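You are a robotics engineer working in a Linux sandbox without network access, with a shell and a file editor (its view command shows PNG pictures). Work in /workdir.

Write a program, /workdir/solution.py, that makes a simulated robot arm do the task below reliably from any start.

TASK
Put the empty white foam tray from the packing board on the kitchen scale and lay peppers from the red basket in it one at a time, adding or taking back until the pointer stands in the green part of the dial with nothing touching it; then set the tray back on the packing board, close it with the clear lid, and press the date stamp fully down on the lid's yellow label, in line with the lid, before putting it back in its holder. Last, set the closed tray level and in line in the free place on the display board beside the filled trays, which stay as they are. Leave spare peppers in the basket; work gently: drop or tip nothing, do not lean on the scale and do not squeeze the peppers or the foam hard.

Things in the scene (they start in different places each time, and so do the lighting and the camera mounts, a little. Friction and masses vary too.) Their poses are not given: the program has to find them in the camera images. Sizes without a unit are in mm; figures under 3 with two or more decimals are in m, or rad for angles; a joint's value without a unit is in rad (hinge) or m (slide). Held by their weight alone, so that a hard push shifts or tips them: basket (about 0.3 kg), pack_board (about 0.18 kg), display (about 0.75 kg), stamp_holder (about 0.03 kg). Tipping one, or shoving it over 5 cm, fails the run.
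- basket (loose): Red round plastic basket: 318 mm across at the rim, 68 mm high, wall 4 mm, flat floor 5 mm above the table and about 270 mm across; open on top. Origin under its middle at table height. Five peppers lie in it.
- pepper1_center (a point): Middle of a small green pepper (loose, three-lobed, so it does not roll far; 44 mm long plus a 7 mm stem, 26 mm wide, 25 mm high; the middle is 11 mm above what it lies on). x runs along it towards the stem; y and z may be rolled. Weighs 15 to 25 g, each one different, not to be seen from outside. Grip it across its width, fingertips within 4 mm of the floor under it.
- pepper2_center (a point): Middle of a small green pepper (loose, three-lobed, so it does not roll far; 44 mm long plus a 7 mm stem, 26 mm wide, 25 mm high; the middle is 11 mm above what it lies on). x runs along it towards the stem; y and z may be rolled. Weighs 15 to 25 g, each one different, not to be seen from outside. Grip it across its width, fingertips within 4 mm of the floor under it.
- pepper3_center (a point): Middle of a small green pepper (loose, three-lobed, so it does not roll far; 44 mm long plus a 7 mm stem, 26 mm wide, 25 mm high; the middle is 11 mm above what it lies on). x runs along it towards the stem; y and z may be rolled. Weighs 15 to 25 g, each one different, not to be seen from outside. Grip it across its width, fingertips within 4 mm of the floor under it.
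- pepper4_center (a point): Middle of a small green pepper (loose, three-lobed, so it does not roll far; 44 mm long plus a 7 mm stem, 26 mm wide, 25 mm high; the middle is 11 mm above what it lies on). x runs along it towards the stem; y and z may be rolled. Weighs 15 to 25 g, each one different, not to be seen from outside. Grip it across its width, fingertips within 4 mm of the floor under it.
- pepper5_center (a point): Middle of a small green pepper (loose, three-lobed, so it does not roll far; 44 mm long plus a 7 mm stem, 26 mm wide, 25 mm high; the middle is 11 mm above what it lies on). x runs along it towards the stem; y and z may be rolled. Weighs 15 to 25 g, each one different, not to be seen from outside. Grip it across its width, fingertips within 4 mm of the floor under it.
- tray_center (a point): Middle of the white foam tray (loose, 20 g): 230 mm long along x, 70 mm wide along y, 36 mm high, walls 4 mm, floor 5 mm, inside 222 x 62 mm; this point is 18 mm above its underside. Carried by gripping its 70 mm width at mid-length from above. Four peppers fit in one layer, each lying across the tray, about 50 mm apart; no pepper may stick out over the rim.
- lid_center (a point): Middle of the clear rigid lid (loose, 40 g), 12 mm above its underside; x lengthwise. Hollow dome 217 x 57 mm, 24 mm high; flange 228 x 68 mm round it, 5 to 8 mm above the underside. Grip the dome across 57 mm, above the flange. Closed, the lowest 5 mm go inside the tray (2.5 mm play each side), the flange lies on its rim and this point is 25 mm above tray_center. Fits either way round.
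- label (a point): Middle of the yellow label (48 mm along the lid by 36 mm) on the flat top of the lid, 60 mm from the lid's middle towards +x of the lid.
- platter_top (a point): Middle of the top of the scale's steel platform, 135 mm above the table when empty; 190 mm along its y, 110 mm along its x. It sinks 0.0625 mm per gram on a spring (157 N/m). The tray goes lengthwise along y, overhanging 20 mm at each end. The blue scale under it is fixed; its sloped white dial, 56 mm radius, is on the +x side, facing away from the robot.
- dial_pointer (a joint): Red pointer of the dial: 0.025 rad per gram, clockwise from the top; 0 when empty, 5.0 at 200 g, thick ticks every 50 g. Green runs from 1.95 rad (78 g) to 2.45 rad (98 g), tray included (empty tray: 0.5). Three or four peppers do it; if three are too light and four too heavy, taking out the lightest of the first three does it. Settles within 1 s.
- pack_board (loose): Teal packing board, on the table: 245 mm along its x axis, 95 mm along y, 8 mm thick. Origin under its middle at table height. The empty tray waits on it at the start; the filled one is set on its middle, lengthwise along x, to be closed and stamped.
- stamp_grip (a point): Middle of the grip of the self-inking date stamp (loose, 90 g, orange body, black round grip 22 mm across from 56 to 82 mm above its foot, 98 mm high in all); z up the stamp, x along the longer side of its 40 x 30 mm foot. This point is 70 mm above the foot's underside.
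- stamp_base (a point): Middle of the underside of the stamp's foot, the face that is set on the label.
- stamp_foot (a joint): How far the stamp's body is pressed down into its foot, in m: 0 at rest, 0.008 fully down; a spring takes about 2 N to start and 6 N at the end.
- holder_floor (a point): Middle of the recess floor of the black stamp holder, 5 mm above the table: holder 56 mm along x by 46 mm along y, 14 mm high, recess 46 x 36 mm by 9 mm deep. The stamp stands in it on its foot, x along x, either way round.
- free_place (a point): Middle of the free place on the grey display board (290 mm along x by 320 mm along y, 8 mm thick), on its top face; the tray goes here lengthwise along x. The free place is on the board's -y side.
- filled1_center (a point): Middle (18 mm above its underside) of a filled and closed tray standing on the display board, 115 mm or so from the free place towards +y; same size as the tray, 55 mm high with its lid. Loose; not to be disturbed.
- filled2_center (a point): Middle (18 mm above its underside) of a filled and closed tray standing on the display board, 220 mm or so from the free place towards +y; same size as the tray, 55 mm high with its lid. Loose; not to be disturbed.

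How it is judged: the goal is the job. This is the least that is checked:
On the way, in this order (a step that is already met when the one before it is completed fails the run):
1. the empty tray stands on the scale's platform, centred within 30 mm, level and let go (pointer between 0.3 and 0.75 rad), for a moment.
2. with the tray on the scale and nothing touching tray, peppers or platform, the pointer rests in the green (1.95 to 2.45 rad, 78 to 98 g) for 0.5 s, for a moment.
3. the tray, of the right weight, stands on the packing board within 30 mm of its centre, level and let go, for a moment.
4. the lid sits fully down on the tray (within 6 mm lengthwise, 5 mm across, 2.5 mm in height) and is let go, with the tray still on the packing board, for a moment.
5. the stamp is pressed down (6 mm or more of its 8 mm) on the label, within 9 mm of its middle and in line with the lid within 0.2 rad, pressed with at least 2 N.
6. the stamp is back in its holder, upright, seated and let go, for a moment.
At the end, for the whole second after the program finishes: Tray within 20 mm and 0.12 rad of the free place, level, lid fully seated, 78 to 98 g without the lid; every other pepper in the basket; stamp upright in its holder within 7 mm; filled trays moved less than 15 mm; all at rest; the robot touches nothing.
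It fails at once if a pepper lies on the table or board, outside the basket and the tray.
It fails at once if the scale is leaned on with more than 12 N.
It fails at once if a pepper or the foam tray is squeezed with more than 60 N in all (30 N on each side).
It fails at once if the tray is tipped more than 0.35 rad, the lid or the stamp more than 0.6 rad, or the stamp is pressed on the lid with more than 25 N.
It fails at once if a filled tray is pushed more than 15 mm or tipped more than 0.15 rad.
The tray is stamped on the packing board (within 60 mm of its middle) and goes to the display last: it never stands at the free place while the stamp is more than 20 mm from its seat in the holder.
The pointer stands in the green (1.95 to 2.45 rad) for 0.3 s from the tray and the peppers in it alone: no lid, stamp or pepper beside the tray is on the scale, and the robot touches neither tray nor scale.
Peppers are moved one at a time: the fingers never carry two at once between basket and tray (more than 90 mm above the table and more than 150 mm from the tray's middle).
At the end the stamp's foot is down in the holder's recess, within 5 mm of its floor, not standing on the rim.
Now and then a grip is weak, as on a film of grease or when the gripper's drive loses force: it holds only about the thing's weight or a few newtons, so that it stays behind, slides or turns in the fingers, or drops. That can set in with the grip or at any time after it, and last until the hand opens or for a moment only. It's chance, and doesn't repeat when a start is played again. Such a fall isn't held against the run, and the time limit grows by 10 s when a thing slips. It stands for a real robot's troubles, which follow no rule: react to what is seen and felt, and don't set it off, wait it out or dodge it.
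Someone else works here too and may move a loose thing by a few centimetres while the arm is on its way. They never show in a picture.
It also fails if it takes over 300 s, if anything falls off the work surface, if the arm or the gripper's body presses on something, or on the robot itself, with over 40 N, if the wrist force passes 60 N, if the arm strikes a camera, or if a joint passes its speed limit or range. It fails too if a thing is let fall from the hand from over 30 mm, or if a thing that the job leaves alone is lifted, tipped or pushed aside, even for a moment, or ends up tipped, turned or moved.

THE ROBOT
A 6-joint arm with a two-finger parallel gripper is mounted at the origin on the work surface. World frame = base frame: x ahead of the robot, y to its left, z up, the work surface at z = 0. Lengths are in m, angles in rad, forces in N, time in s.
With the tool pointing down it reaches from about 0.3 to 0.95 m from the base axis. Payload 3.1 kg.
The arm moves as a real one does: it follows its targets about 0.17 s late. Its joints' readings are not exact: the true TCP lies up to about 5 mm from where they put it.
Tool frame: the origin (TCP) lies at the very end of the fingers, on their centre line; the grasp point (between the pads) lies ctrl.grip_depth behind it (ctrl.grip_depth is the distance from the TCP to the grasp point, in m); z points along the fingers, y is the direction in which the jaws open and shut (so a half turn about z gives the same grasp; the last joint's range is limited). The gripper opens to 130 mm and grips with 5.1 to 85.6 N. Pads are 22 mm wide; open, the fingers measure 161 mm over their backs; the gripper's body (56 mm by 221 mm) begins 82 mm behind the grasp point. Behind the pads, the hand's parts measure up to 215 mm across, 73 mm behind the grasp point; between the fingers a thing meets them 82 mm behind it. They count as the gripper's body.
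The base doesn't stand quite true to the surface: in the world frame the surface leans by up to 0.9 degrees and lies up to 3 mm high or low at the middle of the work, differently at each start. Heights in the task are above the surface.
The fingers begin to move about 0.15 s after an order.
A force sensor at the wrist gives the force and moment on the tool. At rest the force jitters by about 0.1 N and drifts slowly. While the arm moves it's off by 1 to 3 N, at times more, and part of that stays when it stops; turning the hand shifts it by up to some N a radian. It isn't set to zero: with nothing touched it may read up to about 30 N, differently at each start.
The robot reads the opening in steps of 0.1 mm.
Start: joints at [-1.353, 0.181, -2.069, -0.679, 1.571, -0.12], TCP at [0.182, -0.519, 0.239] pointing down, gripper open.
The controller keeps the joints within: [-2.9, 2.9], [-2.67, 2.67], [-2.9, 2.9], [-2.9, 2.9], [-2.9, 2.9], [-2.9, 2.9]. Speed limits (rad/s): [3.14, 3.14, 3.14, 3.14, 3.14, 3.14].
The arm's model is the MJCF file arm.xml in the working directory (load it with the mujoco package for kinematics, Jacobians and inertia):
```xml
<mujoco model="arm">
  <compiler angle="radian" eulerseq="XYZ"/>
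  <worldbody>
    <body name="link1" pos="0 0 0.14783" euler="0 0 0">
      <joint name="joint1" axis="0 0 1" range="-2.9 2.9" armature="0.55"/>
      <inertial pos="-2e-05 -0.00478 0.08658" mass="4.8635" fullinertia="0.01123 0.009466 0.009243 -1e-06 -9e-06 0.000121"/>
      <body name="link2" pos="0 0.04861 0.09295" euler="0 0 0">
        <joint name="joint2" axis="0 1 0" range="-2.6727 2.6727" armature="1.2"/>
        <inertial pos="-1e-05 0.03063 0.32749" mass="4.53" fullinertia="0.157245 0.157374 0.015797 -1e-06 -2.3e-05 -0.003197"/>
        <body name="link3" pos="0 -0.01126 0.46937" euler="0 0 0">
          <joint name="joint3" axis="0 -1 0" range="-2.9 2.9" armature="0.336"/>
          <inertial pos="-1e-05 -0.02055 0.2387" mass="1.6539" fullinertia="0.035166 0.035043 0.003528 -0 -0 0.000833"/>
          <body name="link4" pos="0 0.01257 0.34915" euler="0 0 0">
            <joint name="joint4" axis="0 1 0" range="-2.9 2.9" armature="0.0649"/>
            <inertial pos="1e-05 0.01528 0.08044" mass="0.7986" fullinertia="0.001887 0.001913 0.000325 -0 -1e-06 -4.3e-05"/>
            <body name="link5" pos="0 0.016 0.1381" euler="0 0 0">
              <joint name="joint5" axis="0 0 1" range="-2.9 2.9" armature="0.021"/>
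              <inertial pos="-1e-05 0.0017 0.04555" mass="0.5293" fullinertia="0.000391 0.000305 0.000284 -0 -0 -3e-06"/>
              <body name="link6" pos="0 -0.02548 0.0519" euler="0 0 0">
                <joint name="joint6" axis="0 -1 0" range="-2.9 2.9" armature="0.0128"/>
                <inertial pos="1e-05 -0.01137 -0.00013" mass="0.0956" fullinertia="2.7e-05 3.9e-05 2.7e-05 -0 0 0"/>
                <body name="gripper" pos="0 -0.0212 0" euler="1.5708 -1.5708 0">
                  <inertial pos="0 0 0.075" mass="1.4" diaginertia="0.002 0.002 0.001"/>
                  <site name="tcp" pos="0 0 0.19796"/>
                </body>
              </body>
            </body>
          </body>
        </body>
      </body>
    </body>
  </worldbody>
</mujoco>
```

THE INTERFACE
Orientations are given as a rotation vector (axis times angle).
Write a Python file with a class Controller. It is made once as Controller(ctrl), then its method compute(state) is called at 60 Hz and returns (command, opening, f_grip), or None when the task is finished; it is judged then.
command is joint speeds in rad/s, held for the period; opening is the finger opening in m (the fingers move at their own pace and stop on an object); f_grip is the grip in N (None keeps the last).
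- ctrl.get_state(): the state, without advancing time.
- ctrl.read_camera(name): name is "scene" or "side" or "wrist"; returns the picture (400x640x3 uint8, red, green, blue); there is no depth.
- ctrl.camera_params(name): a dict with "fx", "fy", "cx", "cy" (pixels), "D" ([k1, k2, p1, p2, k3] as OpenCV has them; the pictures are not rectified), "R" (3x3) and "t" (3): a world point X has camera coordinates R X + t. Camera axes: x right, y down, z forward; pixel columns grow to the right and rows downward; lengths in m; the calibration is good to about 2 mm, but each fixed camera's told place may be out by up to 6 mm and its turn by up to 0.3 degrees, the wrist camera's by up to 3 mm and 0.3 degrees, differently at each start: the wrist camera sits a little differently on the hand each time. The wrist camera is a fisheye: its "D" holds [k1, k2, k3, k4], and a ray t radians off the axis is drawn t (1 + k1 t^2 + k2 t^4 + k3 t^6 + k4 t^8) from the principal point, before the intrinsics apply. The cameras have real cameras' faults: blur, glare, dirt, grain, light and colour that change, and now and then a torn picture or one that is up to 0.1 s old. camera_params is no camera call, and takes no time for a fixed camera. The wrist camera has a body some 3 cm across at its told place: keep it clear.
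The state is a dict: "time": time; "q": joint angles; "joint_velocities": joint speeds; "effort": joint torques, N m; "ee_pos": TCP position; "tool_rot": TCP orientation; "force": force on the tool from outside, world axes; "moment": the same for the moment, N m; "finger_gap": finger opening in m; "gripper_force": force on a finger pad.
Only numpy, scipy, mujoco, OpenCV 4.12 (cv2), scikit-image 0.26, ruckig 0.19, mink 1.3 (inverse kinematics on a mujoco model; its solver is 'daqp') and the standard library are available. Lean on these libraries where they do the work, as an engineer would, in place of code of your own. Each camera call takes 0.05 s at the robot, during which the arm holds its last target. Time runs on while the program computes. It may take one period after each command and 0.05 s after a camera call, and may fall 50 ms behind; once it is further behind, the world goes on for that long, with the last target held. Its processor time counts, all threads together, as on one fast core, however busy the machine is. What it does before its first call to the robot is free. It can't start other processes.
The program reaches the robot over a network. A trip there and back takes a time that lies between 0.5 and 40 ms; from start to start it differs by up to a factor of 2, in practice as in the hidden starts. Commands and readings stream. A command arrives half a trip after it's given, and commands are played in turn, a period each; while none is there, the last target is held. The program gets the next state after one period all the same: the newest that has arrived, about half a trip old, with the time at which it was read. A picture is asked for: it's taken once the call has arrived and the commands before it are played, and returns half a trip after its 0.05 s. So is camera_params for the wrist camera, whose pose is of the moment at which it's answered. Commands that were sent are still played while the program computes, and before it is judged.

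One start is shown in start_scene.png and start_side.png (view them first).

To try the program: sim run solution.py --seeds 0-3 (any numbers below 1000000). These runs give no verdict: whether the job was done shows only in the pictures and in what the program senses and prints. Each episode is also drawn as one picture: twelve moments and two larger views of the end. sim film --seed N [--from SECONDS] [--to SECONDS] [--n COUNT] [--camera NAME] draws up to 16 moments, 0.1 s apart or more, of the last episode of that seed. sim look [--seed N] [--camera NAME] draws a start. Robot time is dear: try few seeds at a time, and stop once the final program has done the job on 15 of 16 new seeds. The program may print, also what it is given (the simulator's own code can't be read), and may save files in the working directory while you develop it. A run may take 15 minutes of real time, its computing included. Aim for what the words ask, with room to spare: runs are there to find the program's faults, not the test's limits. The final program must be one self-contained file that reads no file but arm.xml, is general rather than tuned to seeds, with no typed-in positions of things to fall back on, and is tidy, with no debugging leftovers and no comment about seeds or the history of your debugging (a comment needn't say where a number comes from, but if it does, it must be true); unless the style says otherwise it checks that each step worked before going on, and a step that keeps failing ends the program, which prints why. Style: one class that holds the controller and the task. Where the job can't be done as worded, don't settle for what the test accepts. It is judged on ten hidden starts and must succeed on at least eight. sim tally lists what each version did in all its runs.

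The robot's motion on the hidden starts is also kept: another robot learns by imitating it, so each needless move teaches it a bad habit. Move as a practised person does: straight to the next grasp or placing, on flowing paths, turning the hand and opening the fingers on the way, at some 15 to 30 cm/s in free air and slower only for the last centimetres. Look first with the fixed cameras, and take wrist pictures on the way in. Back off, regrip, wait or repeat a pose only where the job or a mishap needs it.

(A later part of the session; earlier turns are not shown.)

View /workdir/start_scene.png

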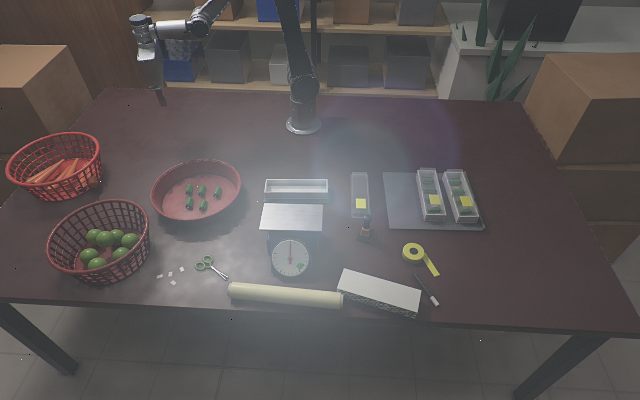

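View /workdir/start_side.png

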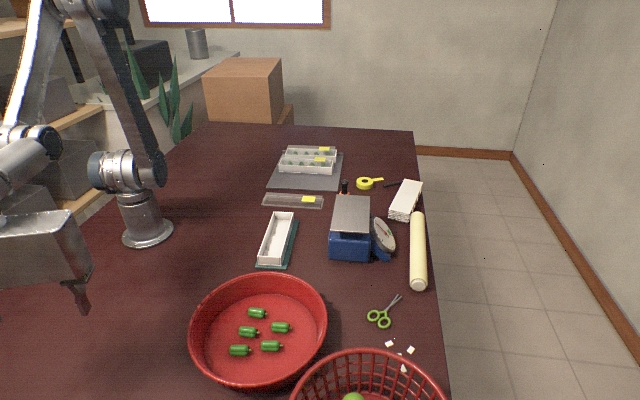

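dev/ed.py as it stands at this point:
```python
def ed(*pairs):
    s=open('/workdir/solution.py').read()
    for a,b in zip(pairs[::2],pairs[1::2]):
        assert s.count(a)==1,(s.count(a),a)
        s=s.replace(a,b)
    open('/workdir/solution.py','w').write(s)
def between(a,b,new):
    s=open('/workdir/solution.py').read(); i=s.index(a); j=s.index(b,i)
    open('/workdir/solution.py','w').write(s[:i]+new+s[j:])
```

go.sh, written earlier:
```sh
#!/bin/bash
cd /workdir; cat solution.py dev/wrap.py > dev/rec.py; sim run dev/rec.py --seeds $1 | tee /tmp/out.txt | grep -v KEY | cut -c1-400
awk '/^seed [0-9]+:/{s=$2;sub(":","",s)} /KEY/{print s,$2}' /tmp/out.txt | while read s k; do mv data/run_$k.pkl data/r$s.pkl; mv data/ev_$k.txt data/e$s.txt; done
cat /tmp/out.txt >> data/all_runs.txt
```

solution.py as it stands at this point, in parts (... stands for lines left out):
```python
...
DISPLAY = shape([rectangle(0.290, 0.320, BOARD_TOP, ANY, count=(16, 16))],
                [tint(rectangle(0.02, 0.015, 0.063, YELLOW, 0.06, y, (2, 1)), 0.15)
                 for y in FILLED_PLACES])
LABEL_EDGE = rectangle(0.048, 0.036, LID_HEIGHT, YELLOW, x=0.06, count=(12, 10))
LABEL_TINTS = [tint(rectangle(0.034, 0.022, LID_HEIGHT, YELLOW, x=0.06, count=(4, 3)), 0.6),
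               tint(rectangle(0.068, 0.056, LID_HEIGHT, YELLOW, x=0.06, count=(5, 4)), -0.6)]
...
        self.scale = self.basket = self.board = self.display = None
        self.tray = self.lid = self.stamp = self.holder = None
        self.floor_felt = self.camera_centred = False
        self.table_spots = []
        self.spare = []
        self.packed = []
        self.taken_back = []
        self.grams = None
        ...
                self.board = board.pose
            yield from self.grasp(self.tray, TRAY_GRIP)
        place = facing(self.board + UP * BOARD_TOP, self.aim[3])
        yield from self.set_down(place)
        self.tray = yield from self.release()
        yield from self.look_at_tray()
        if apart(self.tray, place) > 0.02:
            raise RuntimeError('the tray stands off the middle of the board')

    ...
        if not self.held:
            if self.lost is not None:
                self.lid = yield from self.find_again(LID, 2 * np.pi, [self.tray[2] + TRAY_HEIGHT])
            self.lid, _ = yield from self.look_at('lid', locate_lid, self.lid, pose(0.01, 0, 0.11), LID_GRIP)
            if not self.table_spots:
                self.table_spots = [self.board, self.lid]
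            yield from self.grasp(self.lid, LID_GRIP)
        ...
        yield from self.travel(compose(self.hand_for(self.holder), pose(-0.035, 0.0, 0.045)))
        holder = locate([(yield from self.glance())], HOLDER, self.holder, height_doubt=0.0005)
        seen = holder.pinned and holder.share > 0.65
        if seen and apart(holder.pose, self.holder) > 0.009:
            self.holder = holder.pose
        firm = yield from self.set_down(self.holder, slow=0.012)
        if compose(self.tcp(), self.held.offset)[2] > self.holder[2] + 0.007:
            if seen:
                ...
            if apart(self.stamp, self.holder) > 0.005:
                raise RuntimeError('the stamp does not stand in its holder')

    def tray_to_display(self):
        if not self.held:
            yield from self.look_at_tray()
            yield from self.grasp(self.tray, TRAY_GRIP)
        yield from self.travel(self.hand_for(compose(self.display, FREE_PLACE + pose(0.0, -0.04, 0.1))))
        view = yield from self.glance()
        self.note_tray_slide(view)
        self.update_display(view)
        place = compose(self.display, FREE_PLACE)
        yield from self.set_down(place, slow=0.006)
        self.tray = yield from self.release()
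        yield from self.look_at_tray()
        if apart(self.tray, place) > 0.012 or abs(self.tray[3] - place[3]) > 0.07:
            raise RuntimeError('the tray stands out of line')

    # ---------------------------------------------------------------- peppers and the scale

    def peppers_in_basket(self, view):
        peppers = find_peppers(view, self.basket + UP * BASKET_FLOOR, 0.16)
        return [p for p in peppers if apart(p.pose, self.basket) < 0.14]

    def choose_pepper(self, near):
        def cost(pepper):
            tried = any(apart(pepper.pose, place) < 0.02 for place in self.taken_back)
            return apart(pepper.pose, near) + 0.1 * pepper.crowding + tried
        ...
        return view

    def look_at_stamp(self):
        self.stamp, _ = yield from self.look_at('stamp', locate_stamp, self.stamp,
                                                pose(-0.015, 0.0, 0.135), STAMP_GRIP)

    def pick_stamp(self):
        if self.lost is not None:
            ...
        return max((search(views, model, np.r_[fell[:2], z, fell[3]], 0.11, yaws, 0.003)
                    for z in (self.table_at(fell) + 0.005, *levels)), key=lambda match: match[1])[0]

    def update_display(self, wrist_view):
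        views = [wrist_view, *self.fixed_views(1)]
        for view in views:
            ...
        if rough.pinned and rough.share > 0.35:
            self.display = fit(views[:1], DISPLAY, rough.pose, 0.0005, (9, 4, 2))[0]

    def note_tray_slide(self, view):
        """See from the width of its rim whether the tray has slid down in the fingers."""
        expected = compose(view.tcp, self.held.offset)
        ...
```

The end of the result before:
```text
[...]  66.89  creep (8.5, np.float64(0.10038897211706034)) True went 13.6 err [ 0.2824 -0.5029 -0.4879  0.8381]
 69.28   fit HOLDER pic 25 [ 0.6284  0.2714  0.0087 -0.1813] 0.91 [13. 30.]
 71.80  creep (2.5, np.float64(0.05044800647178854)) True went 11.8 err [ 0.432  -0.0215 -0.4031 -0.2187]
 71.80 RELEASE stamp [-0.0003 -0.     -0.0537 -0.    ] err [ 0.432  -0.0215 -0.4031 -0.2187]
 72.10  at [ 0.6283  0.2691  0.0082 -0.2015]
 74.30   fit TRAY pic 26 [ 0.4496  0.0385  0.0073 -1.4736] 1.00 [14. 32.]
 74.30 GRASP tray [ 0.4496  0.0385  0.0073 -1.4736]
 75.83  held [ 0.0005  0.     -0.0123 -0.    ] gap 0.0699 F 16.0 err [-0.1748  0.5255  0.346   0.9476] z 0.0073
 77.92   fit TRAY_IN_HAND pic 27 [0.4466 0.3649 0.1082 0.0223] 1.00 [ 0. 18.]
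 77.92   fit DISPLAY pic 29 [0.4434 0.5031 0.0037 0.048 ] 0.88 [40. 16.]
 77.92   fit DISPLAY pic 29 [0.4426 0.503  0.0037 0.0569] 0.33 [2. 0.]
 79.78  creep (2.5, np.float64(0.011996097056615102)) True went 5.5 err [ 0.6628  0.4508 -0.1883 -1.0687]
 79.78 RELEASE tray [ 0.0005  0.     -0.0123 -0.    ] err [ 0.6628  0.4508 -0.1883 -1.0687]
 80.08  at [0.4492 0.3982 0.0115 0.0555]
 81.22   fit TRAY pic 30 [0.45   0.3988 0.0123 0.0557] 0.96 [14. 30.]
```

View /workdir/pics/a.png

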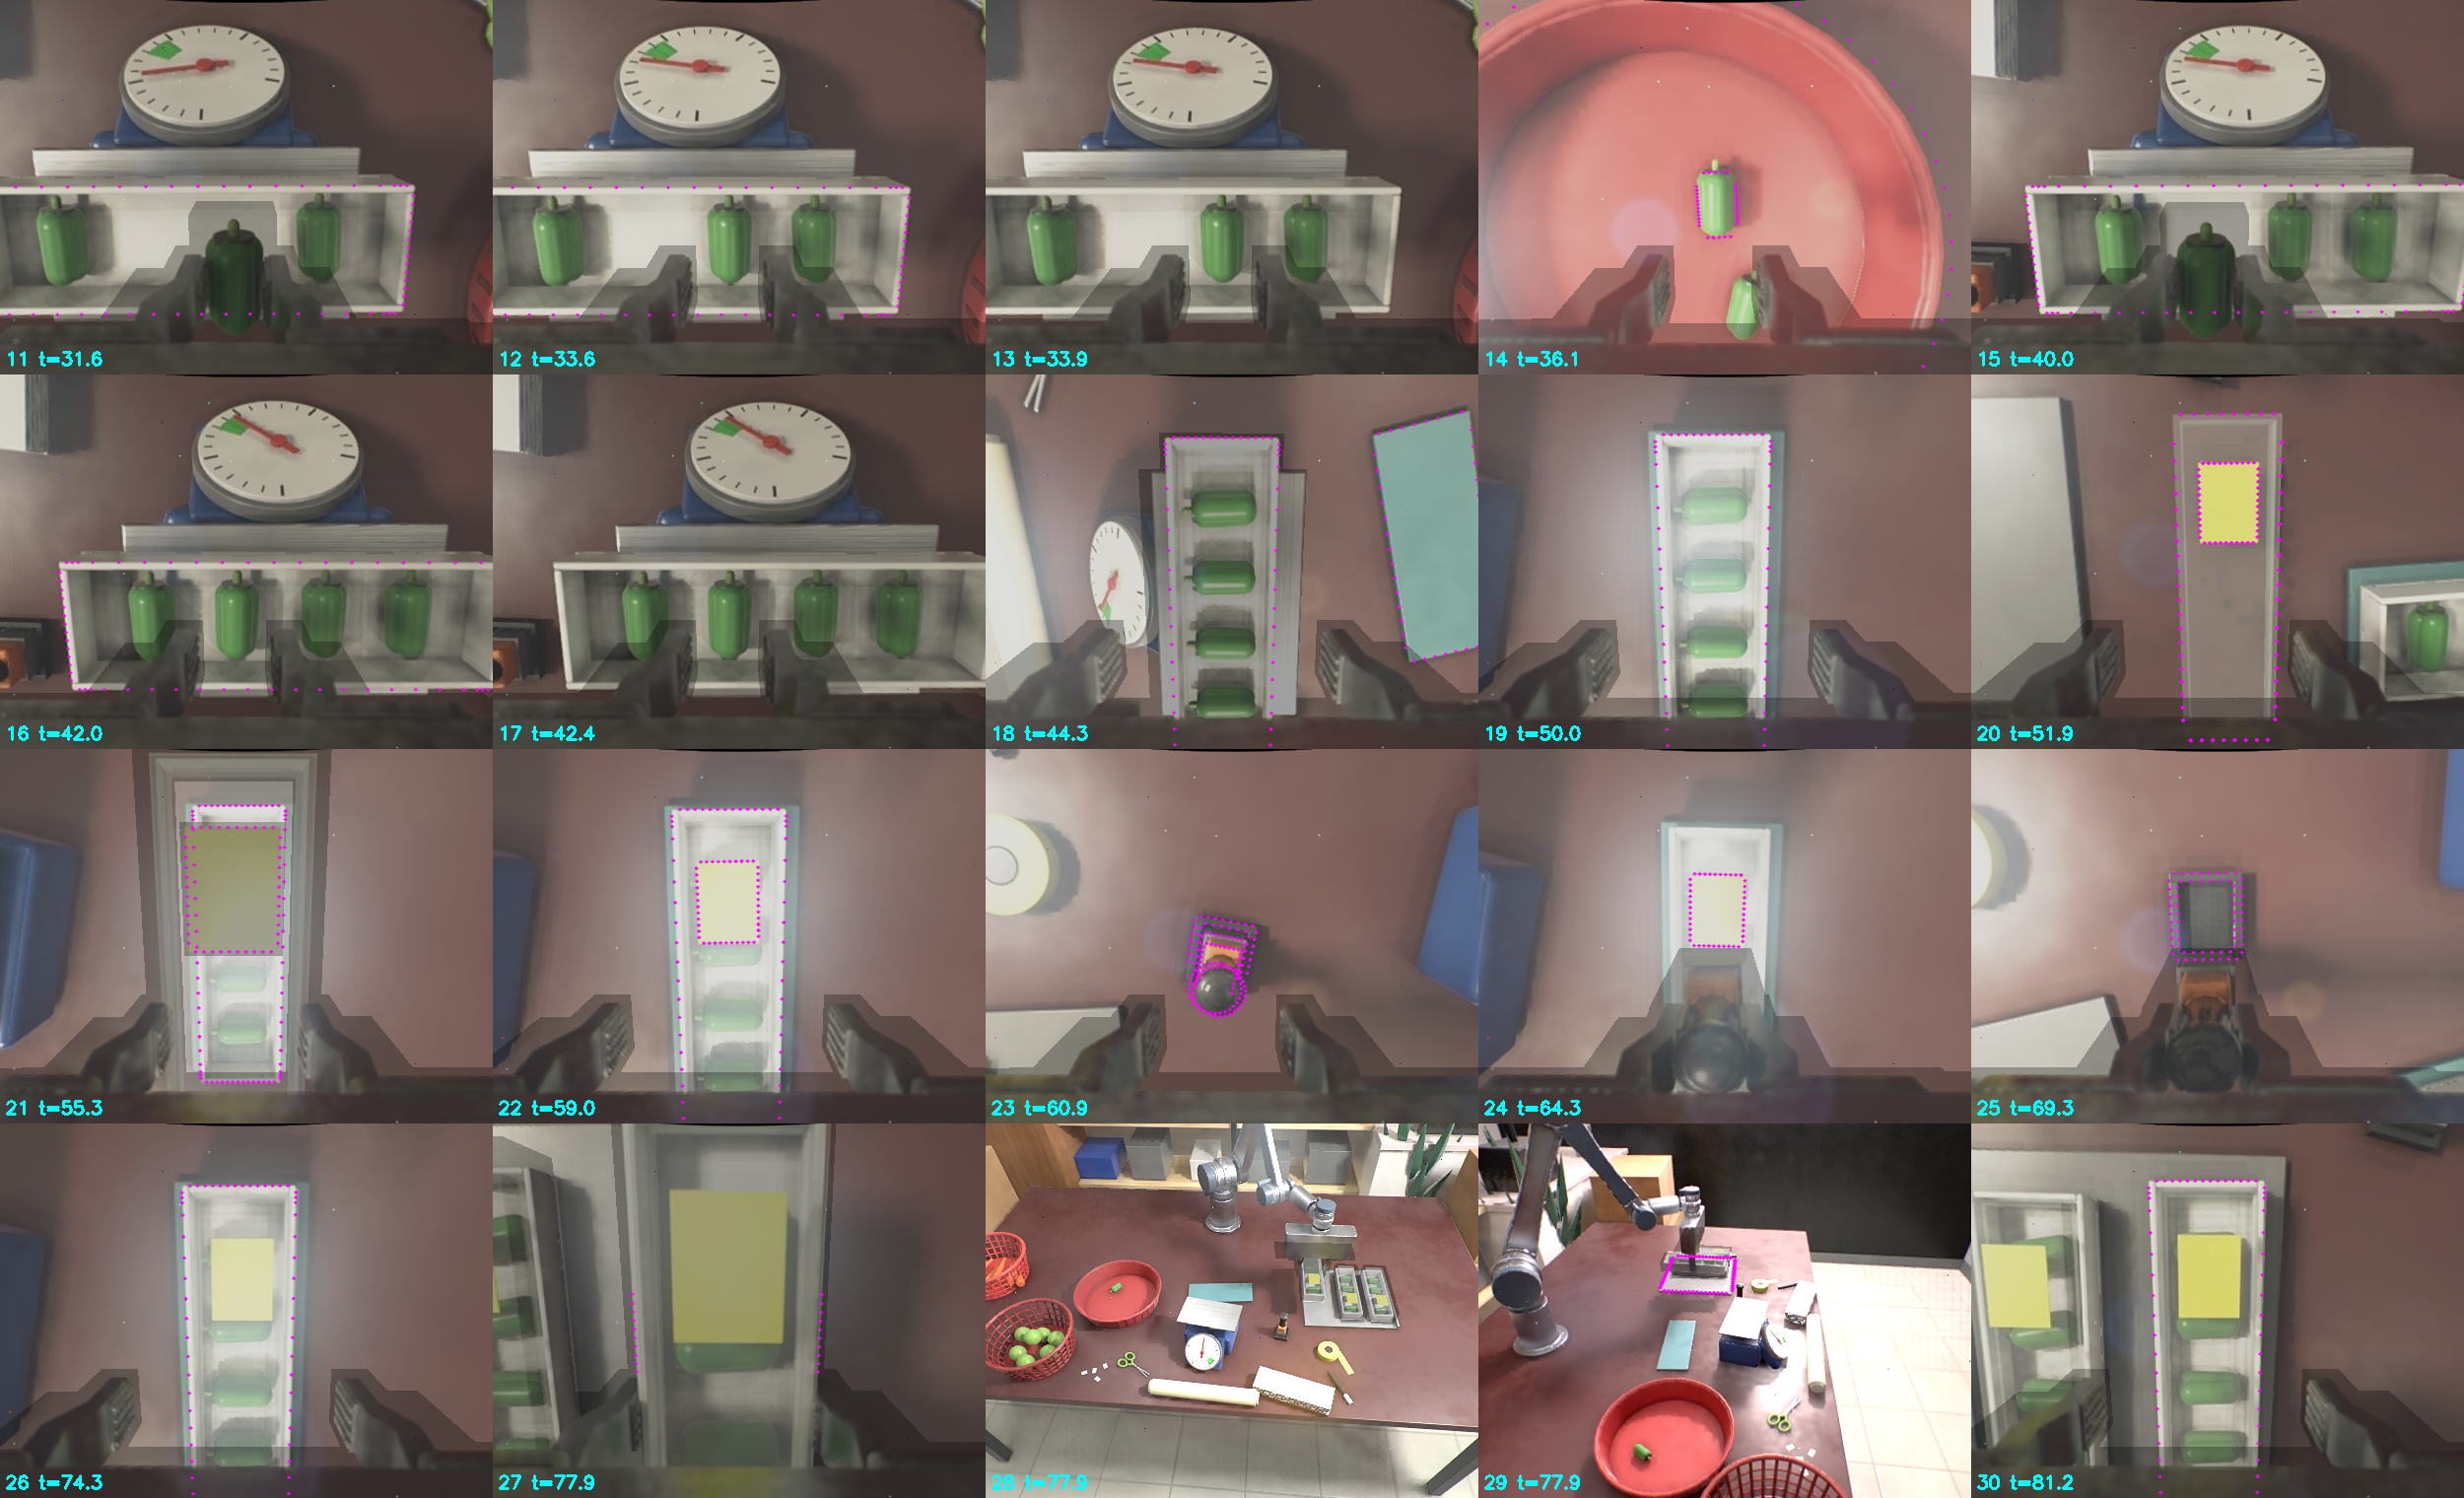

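```bash
cd /workdir/dev; python - <<'E'
from ed import *
ed("""        yield from self.set_down(place)
        self.tray = yield from self.release()
        yield from self.look_at_tray()
        if apart""","""        firm = yield from self.set_down(place)
        self.tray = yield from self.release()
        if not firm or abs(self.tray[2] - place[2]) > 0.003:
            self.tray[2] = place[2]
            yield from self.look_at_tray()
        if apart""",
"""            self.lid, _ = yield from self.look_at('lid', locate_lid, self.lid, pose(0.01, 0, 0.11), LID_GRIP)
""","""            self.lid, view = yield from self.look_at('lid', locate_lid, self.lid, pose(0.01, 0, 0.11), LID_GRIP)
            self.display_views.append(view)
""",
"""        self.stamp, _ = yield from self.look_at('stamp', locate_stamp, self.stamp,
                                                pose(-0.015, 0.0, 0.135), STAMP_GRIP)
""","""        self.stamp, view = yield from self.look_at('stamp', locate_stamp, self.stamp,
                                                   pose(-0.015, 0.0, 0.135), STAMP_GRIP)
        self.display_views.append(view)
""",
"        self.table_spots = []\n","        self.table_spots = []\n        self.display_views = []\n",
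"""        if seen and apart(holder.pose, self.holder) > 0.009:
            self.holder = holder.pose
""","""        if seen:
            moved = apart(holder.pose, self.holder) > 0.008
            self.holder = holder.pose if moved else self.holder + np.clip(
                (holder.pose - self.holder) / 2, -0.0015, 0.0015)
""")
between("    def tray_to_display","    # ---------------------------------------------------------------- peppers and",'''    def tray_to_display(self):
        if not self.held:
            yield from self.look_at_tray()
            if self.display_views:
                self.refine_display(self.display_views)
                self.display_views = []
            yield from self.grasp(self.tray, TRAY_GRIP)
        display = locate(self.fixed_views(1), DISPLAY, self.display, turn=0.1)
        if display.share > 0.6 and apart(display.pose, self.display) > 0.018:
            self.display[[0, 1, 3]] = display.pose[[0, 1, 3]]
        place = compose(self.display, FREE_PLACE)
        yield from self.set_down(place, slow=0.006)
        self.tray = yield from self.release()
        self.tray[2] = place[2]
        self.lid = self.tray + UP * LID_SEAT
        view = yield from self.look_at_tray()
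        hide(view, to_world(self.tray, TRAY_BODY))
        self.refine_display([view])
        misfit = relative(compose(self.display, FREE_PLACE), self.tray)
        if np.hypot(*misfit[:2]) > 0.012 or abs(misfit[3]) > 0.07:
            raise RuntimeError('the tray stands out of line')

''')
between("    def update_display","    def note_tray_slide",'''    def refine_display(self, views):
        """Fit the display board's edges in wrist pictures that were taken beside it."""
        for view in views:
            for body in FILLED_BODIES:
                hide(view, to_world(self.display, body))
        self.display[2] = self.table_at(self.display)
        display, share, support = fit(views, DISPLAY_TOP, self.display, 0.0005, (14, 5, 2))
        if share > 0.6 and support.max() >= 6:
            correction = relative(self.display, display) * np.r_[support >= 3, 0, 1]
            self.display = compose(self.display, correction)

''')
ed("LABEL_EDGE = ","DISPLAY_TOP = shape([rectangle(0.290, 0.320, BOARD_TOP, LIGHT, count=(30, 32), extent=0.96)])\nLABEL_EDGE = ")
E
python rv.py 2 "[3,4,6,8]"; cp ../pics/a.png ../pics/b.png; ./go.sh 3-6; for s in 3 4 5 6; do echo; echo == $s; grep -E " DIAL [0-9N]" ../data/e$s.txt | awk '{printf "%s ",$3}'; echo; grep -E "creep|IN_HAND|fit (DISP|HOLD|KNOB|STAMP|LABEL)|gap 0.02[0-3]|RELEASE (tray|stamp)" ../data/e$s.txt | sed 's/np.float64([-0-9.e]*)//' | cut -c1-120; done
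```

View /workdir/pics/b.png

```text
seed 3: ran (88.47 s, 0.65 s of it while the program computed)
  peaks (forces smoothed over 0.04 s; joint_speed as a share of its limit): {'wrist_N': 13.2, 'joint_speed': 0.6}; upsets: ['lid was moved 25 mm at 3.6 s']
  printed:
    Done: 85.6 g with 3 peppers, closed, stamped and on display.
seed 4: ran (80.38 s, 0.38 s of it while the program computed)
  peaks (forces smoothed over 0.04 s; joint_speed as a share of its limit): {'wrist_N': 17.39, 'joint_speed': 0.45}
  printed:
    5.7 s, putting the tray on the scale: the tray slipped from the fingers
    Done: 96.3 g with 4 peppers, closed, stamped and on display.
seed 5: ran (69.98 s, 0.38 s of it while the program computed)
  peaks (forces smoothed over 0.04 s; joint_speed as a share of its limit): {'wrist_N': 14.58, 'joint_speed': 0.49}
  printed:
    Done: 85.1 g with 3 peppers, closed, stamped and on display.
seed 6: ran (73.28 s, 0.36 s of it while the program computed)
  peaks (forces smoothed over 0.04 s; joint_speed as a share of its limit): {'wrist_N': 11.89, 'joint_speed': 0.49}
  printed:
    19.4 s, weighing out the peppers: the pepper slipped from the fingers
    Done: 86.4 g with 3 peppers, closed, stamped and on display.
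seed 3 drawn, picture: /workdir/pics/film_23_3.png
seed 4 drawn, picture: /workdir/pics/film_23_4.png
seed 5 drawn, picture: /workdir/pics/film_23_5.png
seed 6 drawn, picture: /workdir/pics/film_23_6.png
4 run

== 3
18.42 36.19 60.18 77.53 77.65 77.48 102.27 102.42 85.94 85.57 
  0.03   fit DISPLAY pic 1 [ 0.4735  0.5091 -0.0082 -0.0338] 0.73 [37. 55.]
  7.05   fit TRAY_IN_HAND pic 4 [ 0.6373  0.0296  0.1513 -1.7184] 1.00 [ 0. 20.]
  7.64 RELEASE tray [-0.0005  0.     -0.0194  0.    ] err [0.5287 2.0727 3.9785 2.891 ]
 12.01  creep (2.0, ) True went 5.6 err [-0.1679  0.9342 -1.4523 -0.1426]
 45.80  creep (2.0, ) True went 4.4 err [ 0.0798  0.1842 -1.1125 -1.3109]
 54.55  creep (2.5, ) True went 4.9 err [ 0.0099 -0.3994 -0.7593 -0.0428]
 54.55 RELEASE tray [ 0.0008  0.     -0.0121 -0.    ] err [ 0.0099 -0.3994 -0.7593 -0.0428]
 61.34   fit LABEL pic 24 [ 0.4553  0.0394  0.1818 -1.5284] 1.00 [20. 24.]
 63.57  creep (3.5, ) True went 7.4 err [ 0.4957 -0.4828 -0.4295 -0.2301]
 64.92   fit LABEL pic 25 [ 0.4572  0.0385  0.0375 -1.5322] 1.00 [20. 24.]
 66.81   fit KNOB pic 26 [0.6187 0.2803 0.0061 0.0198] 0.91 [15. 14.]
 66.81   fit STAMP pic 26 [ 0.6217  0.2804  0.0088 -0.4556] 0.69 [34. 48.]
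 68.53  held [ 0.0002 -0.     -0.0537  0.    ] gap 0.0220 F 28.8 err [ 0.086   0.6586 -0.3254 -0.9451] z 0.0061
 70.51   fit LABEL pic 27 [ 0.4575  0.0385  0.0376 -1.5301] 1.00 [10. 24.]
 73.25  creep (8.5, ) True went 15.3 err [ 0.215  -0.546  -0.5721  0.8546]
 75.70   fit HOLDER pic 28 [ 0.6166  0.2757  0.0062 -0.3533] 0.35 [ 4. 13.]
 78.23  creep (2.5, ) True went 11.9 err [ 0.1594  0.3809 -0.4774  0.5914]
 78.23 RELEASE stamp [ 0.0002 -0.     -0.0537  0.    ] err [ 0.1594  0.3809 -0.4774  0.5914]
 80.70   fit DISPLAY_TOP pic 29 [ 0.4708  0.5153  0.0011 -0.0322] 0.93 [20. 18.]
 82.21   fit DISPLAY pic 31 [ 0.4765  0.5084 -0.003  -0.0334] 0.62 [42. 38.]
 85.67  creep (2.5, ) True went 6.0 err [ 0.1738  0.1713 -0.7663 -3.4972]
 85.67 RELEASE tray [-0.      0.     -0.0125  0.    ] err [ 0.1738  0.1713 -0.7663 -3.4972]
 87.11   fit DISPLAY_TOP pic 32 [ 0.4719  0.5155  0.0011 -0.0364] 0.96 [32. 23.]

== 4
19.67 35.91 55.35 78.25 78.21 78.20 96.42 96.33 
  0.03   fit DISPLAY pic 1 [0.4712 0.5219 0.0017 0.0314] 0.83 [52. 53.]
  9.82   fit TRAY_IN_HAND pic 5 [ 0.653   0.0427  0.1647 -1.6551] 1.00 [ 0. 20.]
 10.49 RELEASE tray [ 0.002  -0.     -0.0128 -0.    ] err [0.2572 0.8204 4.3961 1.1755]
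 14.46  creep (2.0, ) True went 2.5 err [-0.1119  0.895  -1.5177 -6.9077]
 48.06  creep (2.5, ) True went 4.7 err [-0.0772 -0.1171 -0.8101 -0.3455]
 48.06 RELEASE tray [ 0.0002  0.     -0.0115  0.    ] err [-0.0772 -0.1171 -0.8101 -0.3455]
 54.22   fit LABEL pic 20 [ 0.4533  0.0228  0.1901 -1.5365] 0.98 [19. 24.]
 56.53  creep (3.5, ) True went 8.2 err [ 0.1285 -0.713  -0.6417  0.5647]
 57.88   fit LABEL pic 21 [ 0.4538  0.0221  0.0437 -1.5234] 0.73 [ 8. 24.]
 59.78   fit KNOB pic 22 [ 0.4382  0.2442  0.009  -0.0133] 0.91 [14. 15.]
 59.78   fit STAMP pic 22 [ 0.4381  0.2443  0.0077 -0.381 ] 0.69 [32. 50.]
 61.39  held [ 0.0001 -0.     -0.0535  0.    ] gap 0.0216 F 28.5 err [-0.1018  0.1423 -0.4503 -1.117 ] z 0.0090
 63.16   fit LABEL pic 23 [ 0.454   0.0213  0.0437 -1.5241] 0.82 [ 8. 20.]
 65.70  creep (8.5, ) True went 13.3 err [ 0.3199  0.5376 -0.569   0.759 ]
 67.98   fit HOLDER pic 24 [ 0.4383  0.2442  0.0089 -0.3825] 0.91 [12. 29.]
 70.51  creep (2.5, ) True went 12.1 err [ 0.3749 -0.3447 -0.6845 -0.697 ]
 70.51 RELEASE stamp [ 0.0001 -0.     -0.0535  0.    ] err [ 0.3749 -0.3447 -0.6845 -0.697 ]
 72.74   fit DISPLAY_TOP pic 25 [0.4761 0.5246 0.004  0.0391] 0.84 [15. 21.]
 74.26   fit DISPLAY pic 27 [0.4721 0.5214 0.0032 0.0316] 0.74 [47. 48.]
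 77.59  creep (2.5, ) True went 4.8 err [ 0.3068 -0.2822 -1.0132 -0.7315]
 77.59 RELEASE tray [ 0.0004 -0.     -0.012   0.    ] err [ 0.3068 -0.2822 -1.0132 -0.7315]
 79.03   fit DISPLAY_TOP pic 28 [0.4768 0.525  0.004  0.0388] 0.93 [30. 23.]

== 5
None 19.65 39.82 None 63.26 None 85.29 None 85.11 
  0.03   fit DISPLAY pic 1 [ 0.4387  0.4997  0.0057 -0.0375] 0.91 [59. 58.]
  6.74   fit TRAY_IN_HAND pic 4 [ 0.671   0.0337  0.1558 -1.4911] 1.00 [ 0. 18.]
  7.41 RELEASE tray [-0.0005  0.     -0.011   0.    ] err [ 0.5947 -0.3135  4.2067  0.1804]
 11.61  creep (2.0, ) True went 4.5 err [-0.5194  0.3459 -1.4377 -0.8954]
 37.56  creep (2.5, ) True went 5.5 err [-0.185   0.0303 -0.8944 -0.0885]
 37.56 RELEASE tray [ 0.0011  0.     -0.0117 -0.    ] err [-0.185   0.0303 -0.8944 -0.0885]
 43.42   fit LABEL pic 19 [ 0.4477  0.0147  0.1828 -1.6273] 1.00 [20. 24.]
 45.59  creep (3.5, ) True went 6.8 err [ 0.3953 -0.2077 -0.5026  3.971 ]
 46.94   fit LABEL pic 20 [ 0.4487  0.0149  0.0364 -1.6289] 0.93 [17. 24.]
 48.90   fit KNOB pic 21 [0.6208 0.28   0.0082 0.0048] 0.88 [14. 14.]
 48.90   fit STAMP pic 21 [0.6209 0.2803 0.0074 0.0407] 0.52 [23. 38.]
 50.24  held [-0.0004 -0.     -0.0538 -0.    ] gap 0.0219 F 27.7 err [ 0.384   0.1577 -0.2281  0.65  ] z 0.0082
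 52.36   fit LABEL pic 22 [ 0.4482  0.015   0.0364 -1.6201] 0.88 [10. 20.]
 54.83  creep (8.5, ) True went 12.6 err [ 0.2231 -0.9113 -0.5199 -0.6024]
 57.33   fit HOLDER pic 23 [0.6205 0.2765 0.008  0.0033] 0.56 [13. 14.]
 59.88  creep (2.5, ) True went 12.1 err [ 0.1812  0.3702 -0.4811  0.4369]
 59.88 RELEASE stamp [-0.0004 -0.     -0.0538 -0.    ] err [ 0.1812  0.3702 -0.4811  0.4369]
 62.52   fit DISPLAY_TOP pic 24 [ 0.4418  0.5066  0.0037 -0.0389] 0.83 [30. 14.]
 64.03   fit DISPLAY pic 26 [ 0.4395  0.4997  0.0052 -0.0358] 0.64 [43. 39.]
 67.18  creep (2.5, ) True went 4.5 err [ 0.0927  0.0177 -0.7793  0.572 ]
 67.18 RELEASE tray [ 0.0002  0.     -0.0123 -0.    ] err [ 0.0927  0.0177 -0.7793  0.572 ]
 68.62   fit DISPLAY_TOP pic 27 [ 0.443   0.5069  0.0032 -0.0444] 0.95 [32. 22.]

== 6
19.72 42.75 62.21 86.32 86.38 
  0.03   fit DISPLAY pic 1 [0.4336 0.517  0.0054 0.0577] 0.84 [58. 50.]
  6.66   fit TRAY_IN_HAND pic 4 [ 0.6579  0.0245  0.1674 -1.5953] 0.94 [ 0. 15.]
  7.33 RELEASE tray [-0.0016  0.     -0.011   0.    ] err [ 0.3607 -0.2015  3.9504  0.0716]
 11.90  creep (2.0, ) True went 7.9 err [ 0.3177  1.1577 -1.0846  1.1045]
 40.19  creep (2.5, ) True went 4.7 err [-0.0613 -0.3078 -0.9245 -0.7374]
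 40.19 RELEASE tray [ 0.0014  0.     -0.0116 -0.    ] err [-0.0613 -0.3078 -0.9245 -0.7374]
 45.97   fit LABEL pic 16 [ 0.4569  0.0151  0.193  -1.4421] 0.93 [17. 24.]
 48.52  creep (3.5, ) True went 10.9 err [ 0.2433 -0.1217 -0.6054  0.0684]
 49.89   fit LABEL pic 17 [ 0.4588  0.015   0.0479 -1.4498] 0.93 [20. 21.]
 51.76   fit KNOB pic 18 [0.6343 0.2554 0.0141 0.012 ] 0.84 [14. 13.]
 51.76   fit STAMP pic 18 [0.6328 0.2557 0.0095 0.329 ] 0.63 [24. 50.]
 55.53   fit LABEL pic 19 [ 0.4592  0.0142  0.0479 -1.4455] 0.91 [ 9. 22.]
 58.02  creep (8.5, ) True went 12.8 err [ 0.4514  0.2687 -0.5271  1.0703]
 60.52   fit HOLDER pic 20 [0.6348 0.2517 0.014  0.3422] 0.78 [14. 22.]
 63.10  creep (2.5, ) True went 12.2 err [ 0.407   0.4058 -0.2254  0.3478]
 63.10 RELEASE stamp [-0.0004  0.     -0.0538  0.    ] err [ 0.407   0.4058 -0.2254  0.3478]
 65.80   fit DISPLAY_TOP pic 21 [0.4279 0.52   0.0093 0.0664] 1.00 [32. 17.]
 67.33   fit DISPLAY pic 23 [0.4334 0.5166 0.0058 0.0599] 0.70 [49. 41.]
 70.48  creep (2.5, ) True went 3.7 err [ 0.3074 -0.0153 -0.6176  0.5089]
 70.48 RELEASE tray [ 0.0016  0.     -0.0121 -0.    ] err [ 0.3074 -0.0153 -0.6176  0.5089]
 71.92   fit DISPLAY_TOP pic 24 [0.4286 0.5213 0.009  0.0632] 0.91 [29. 23.]
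```

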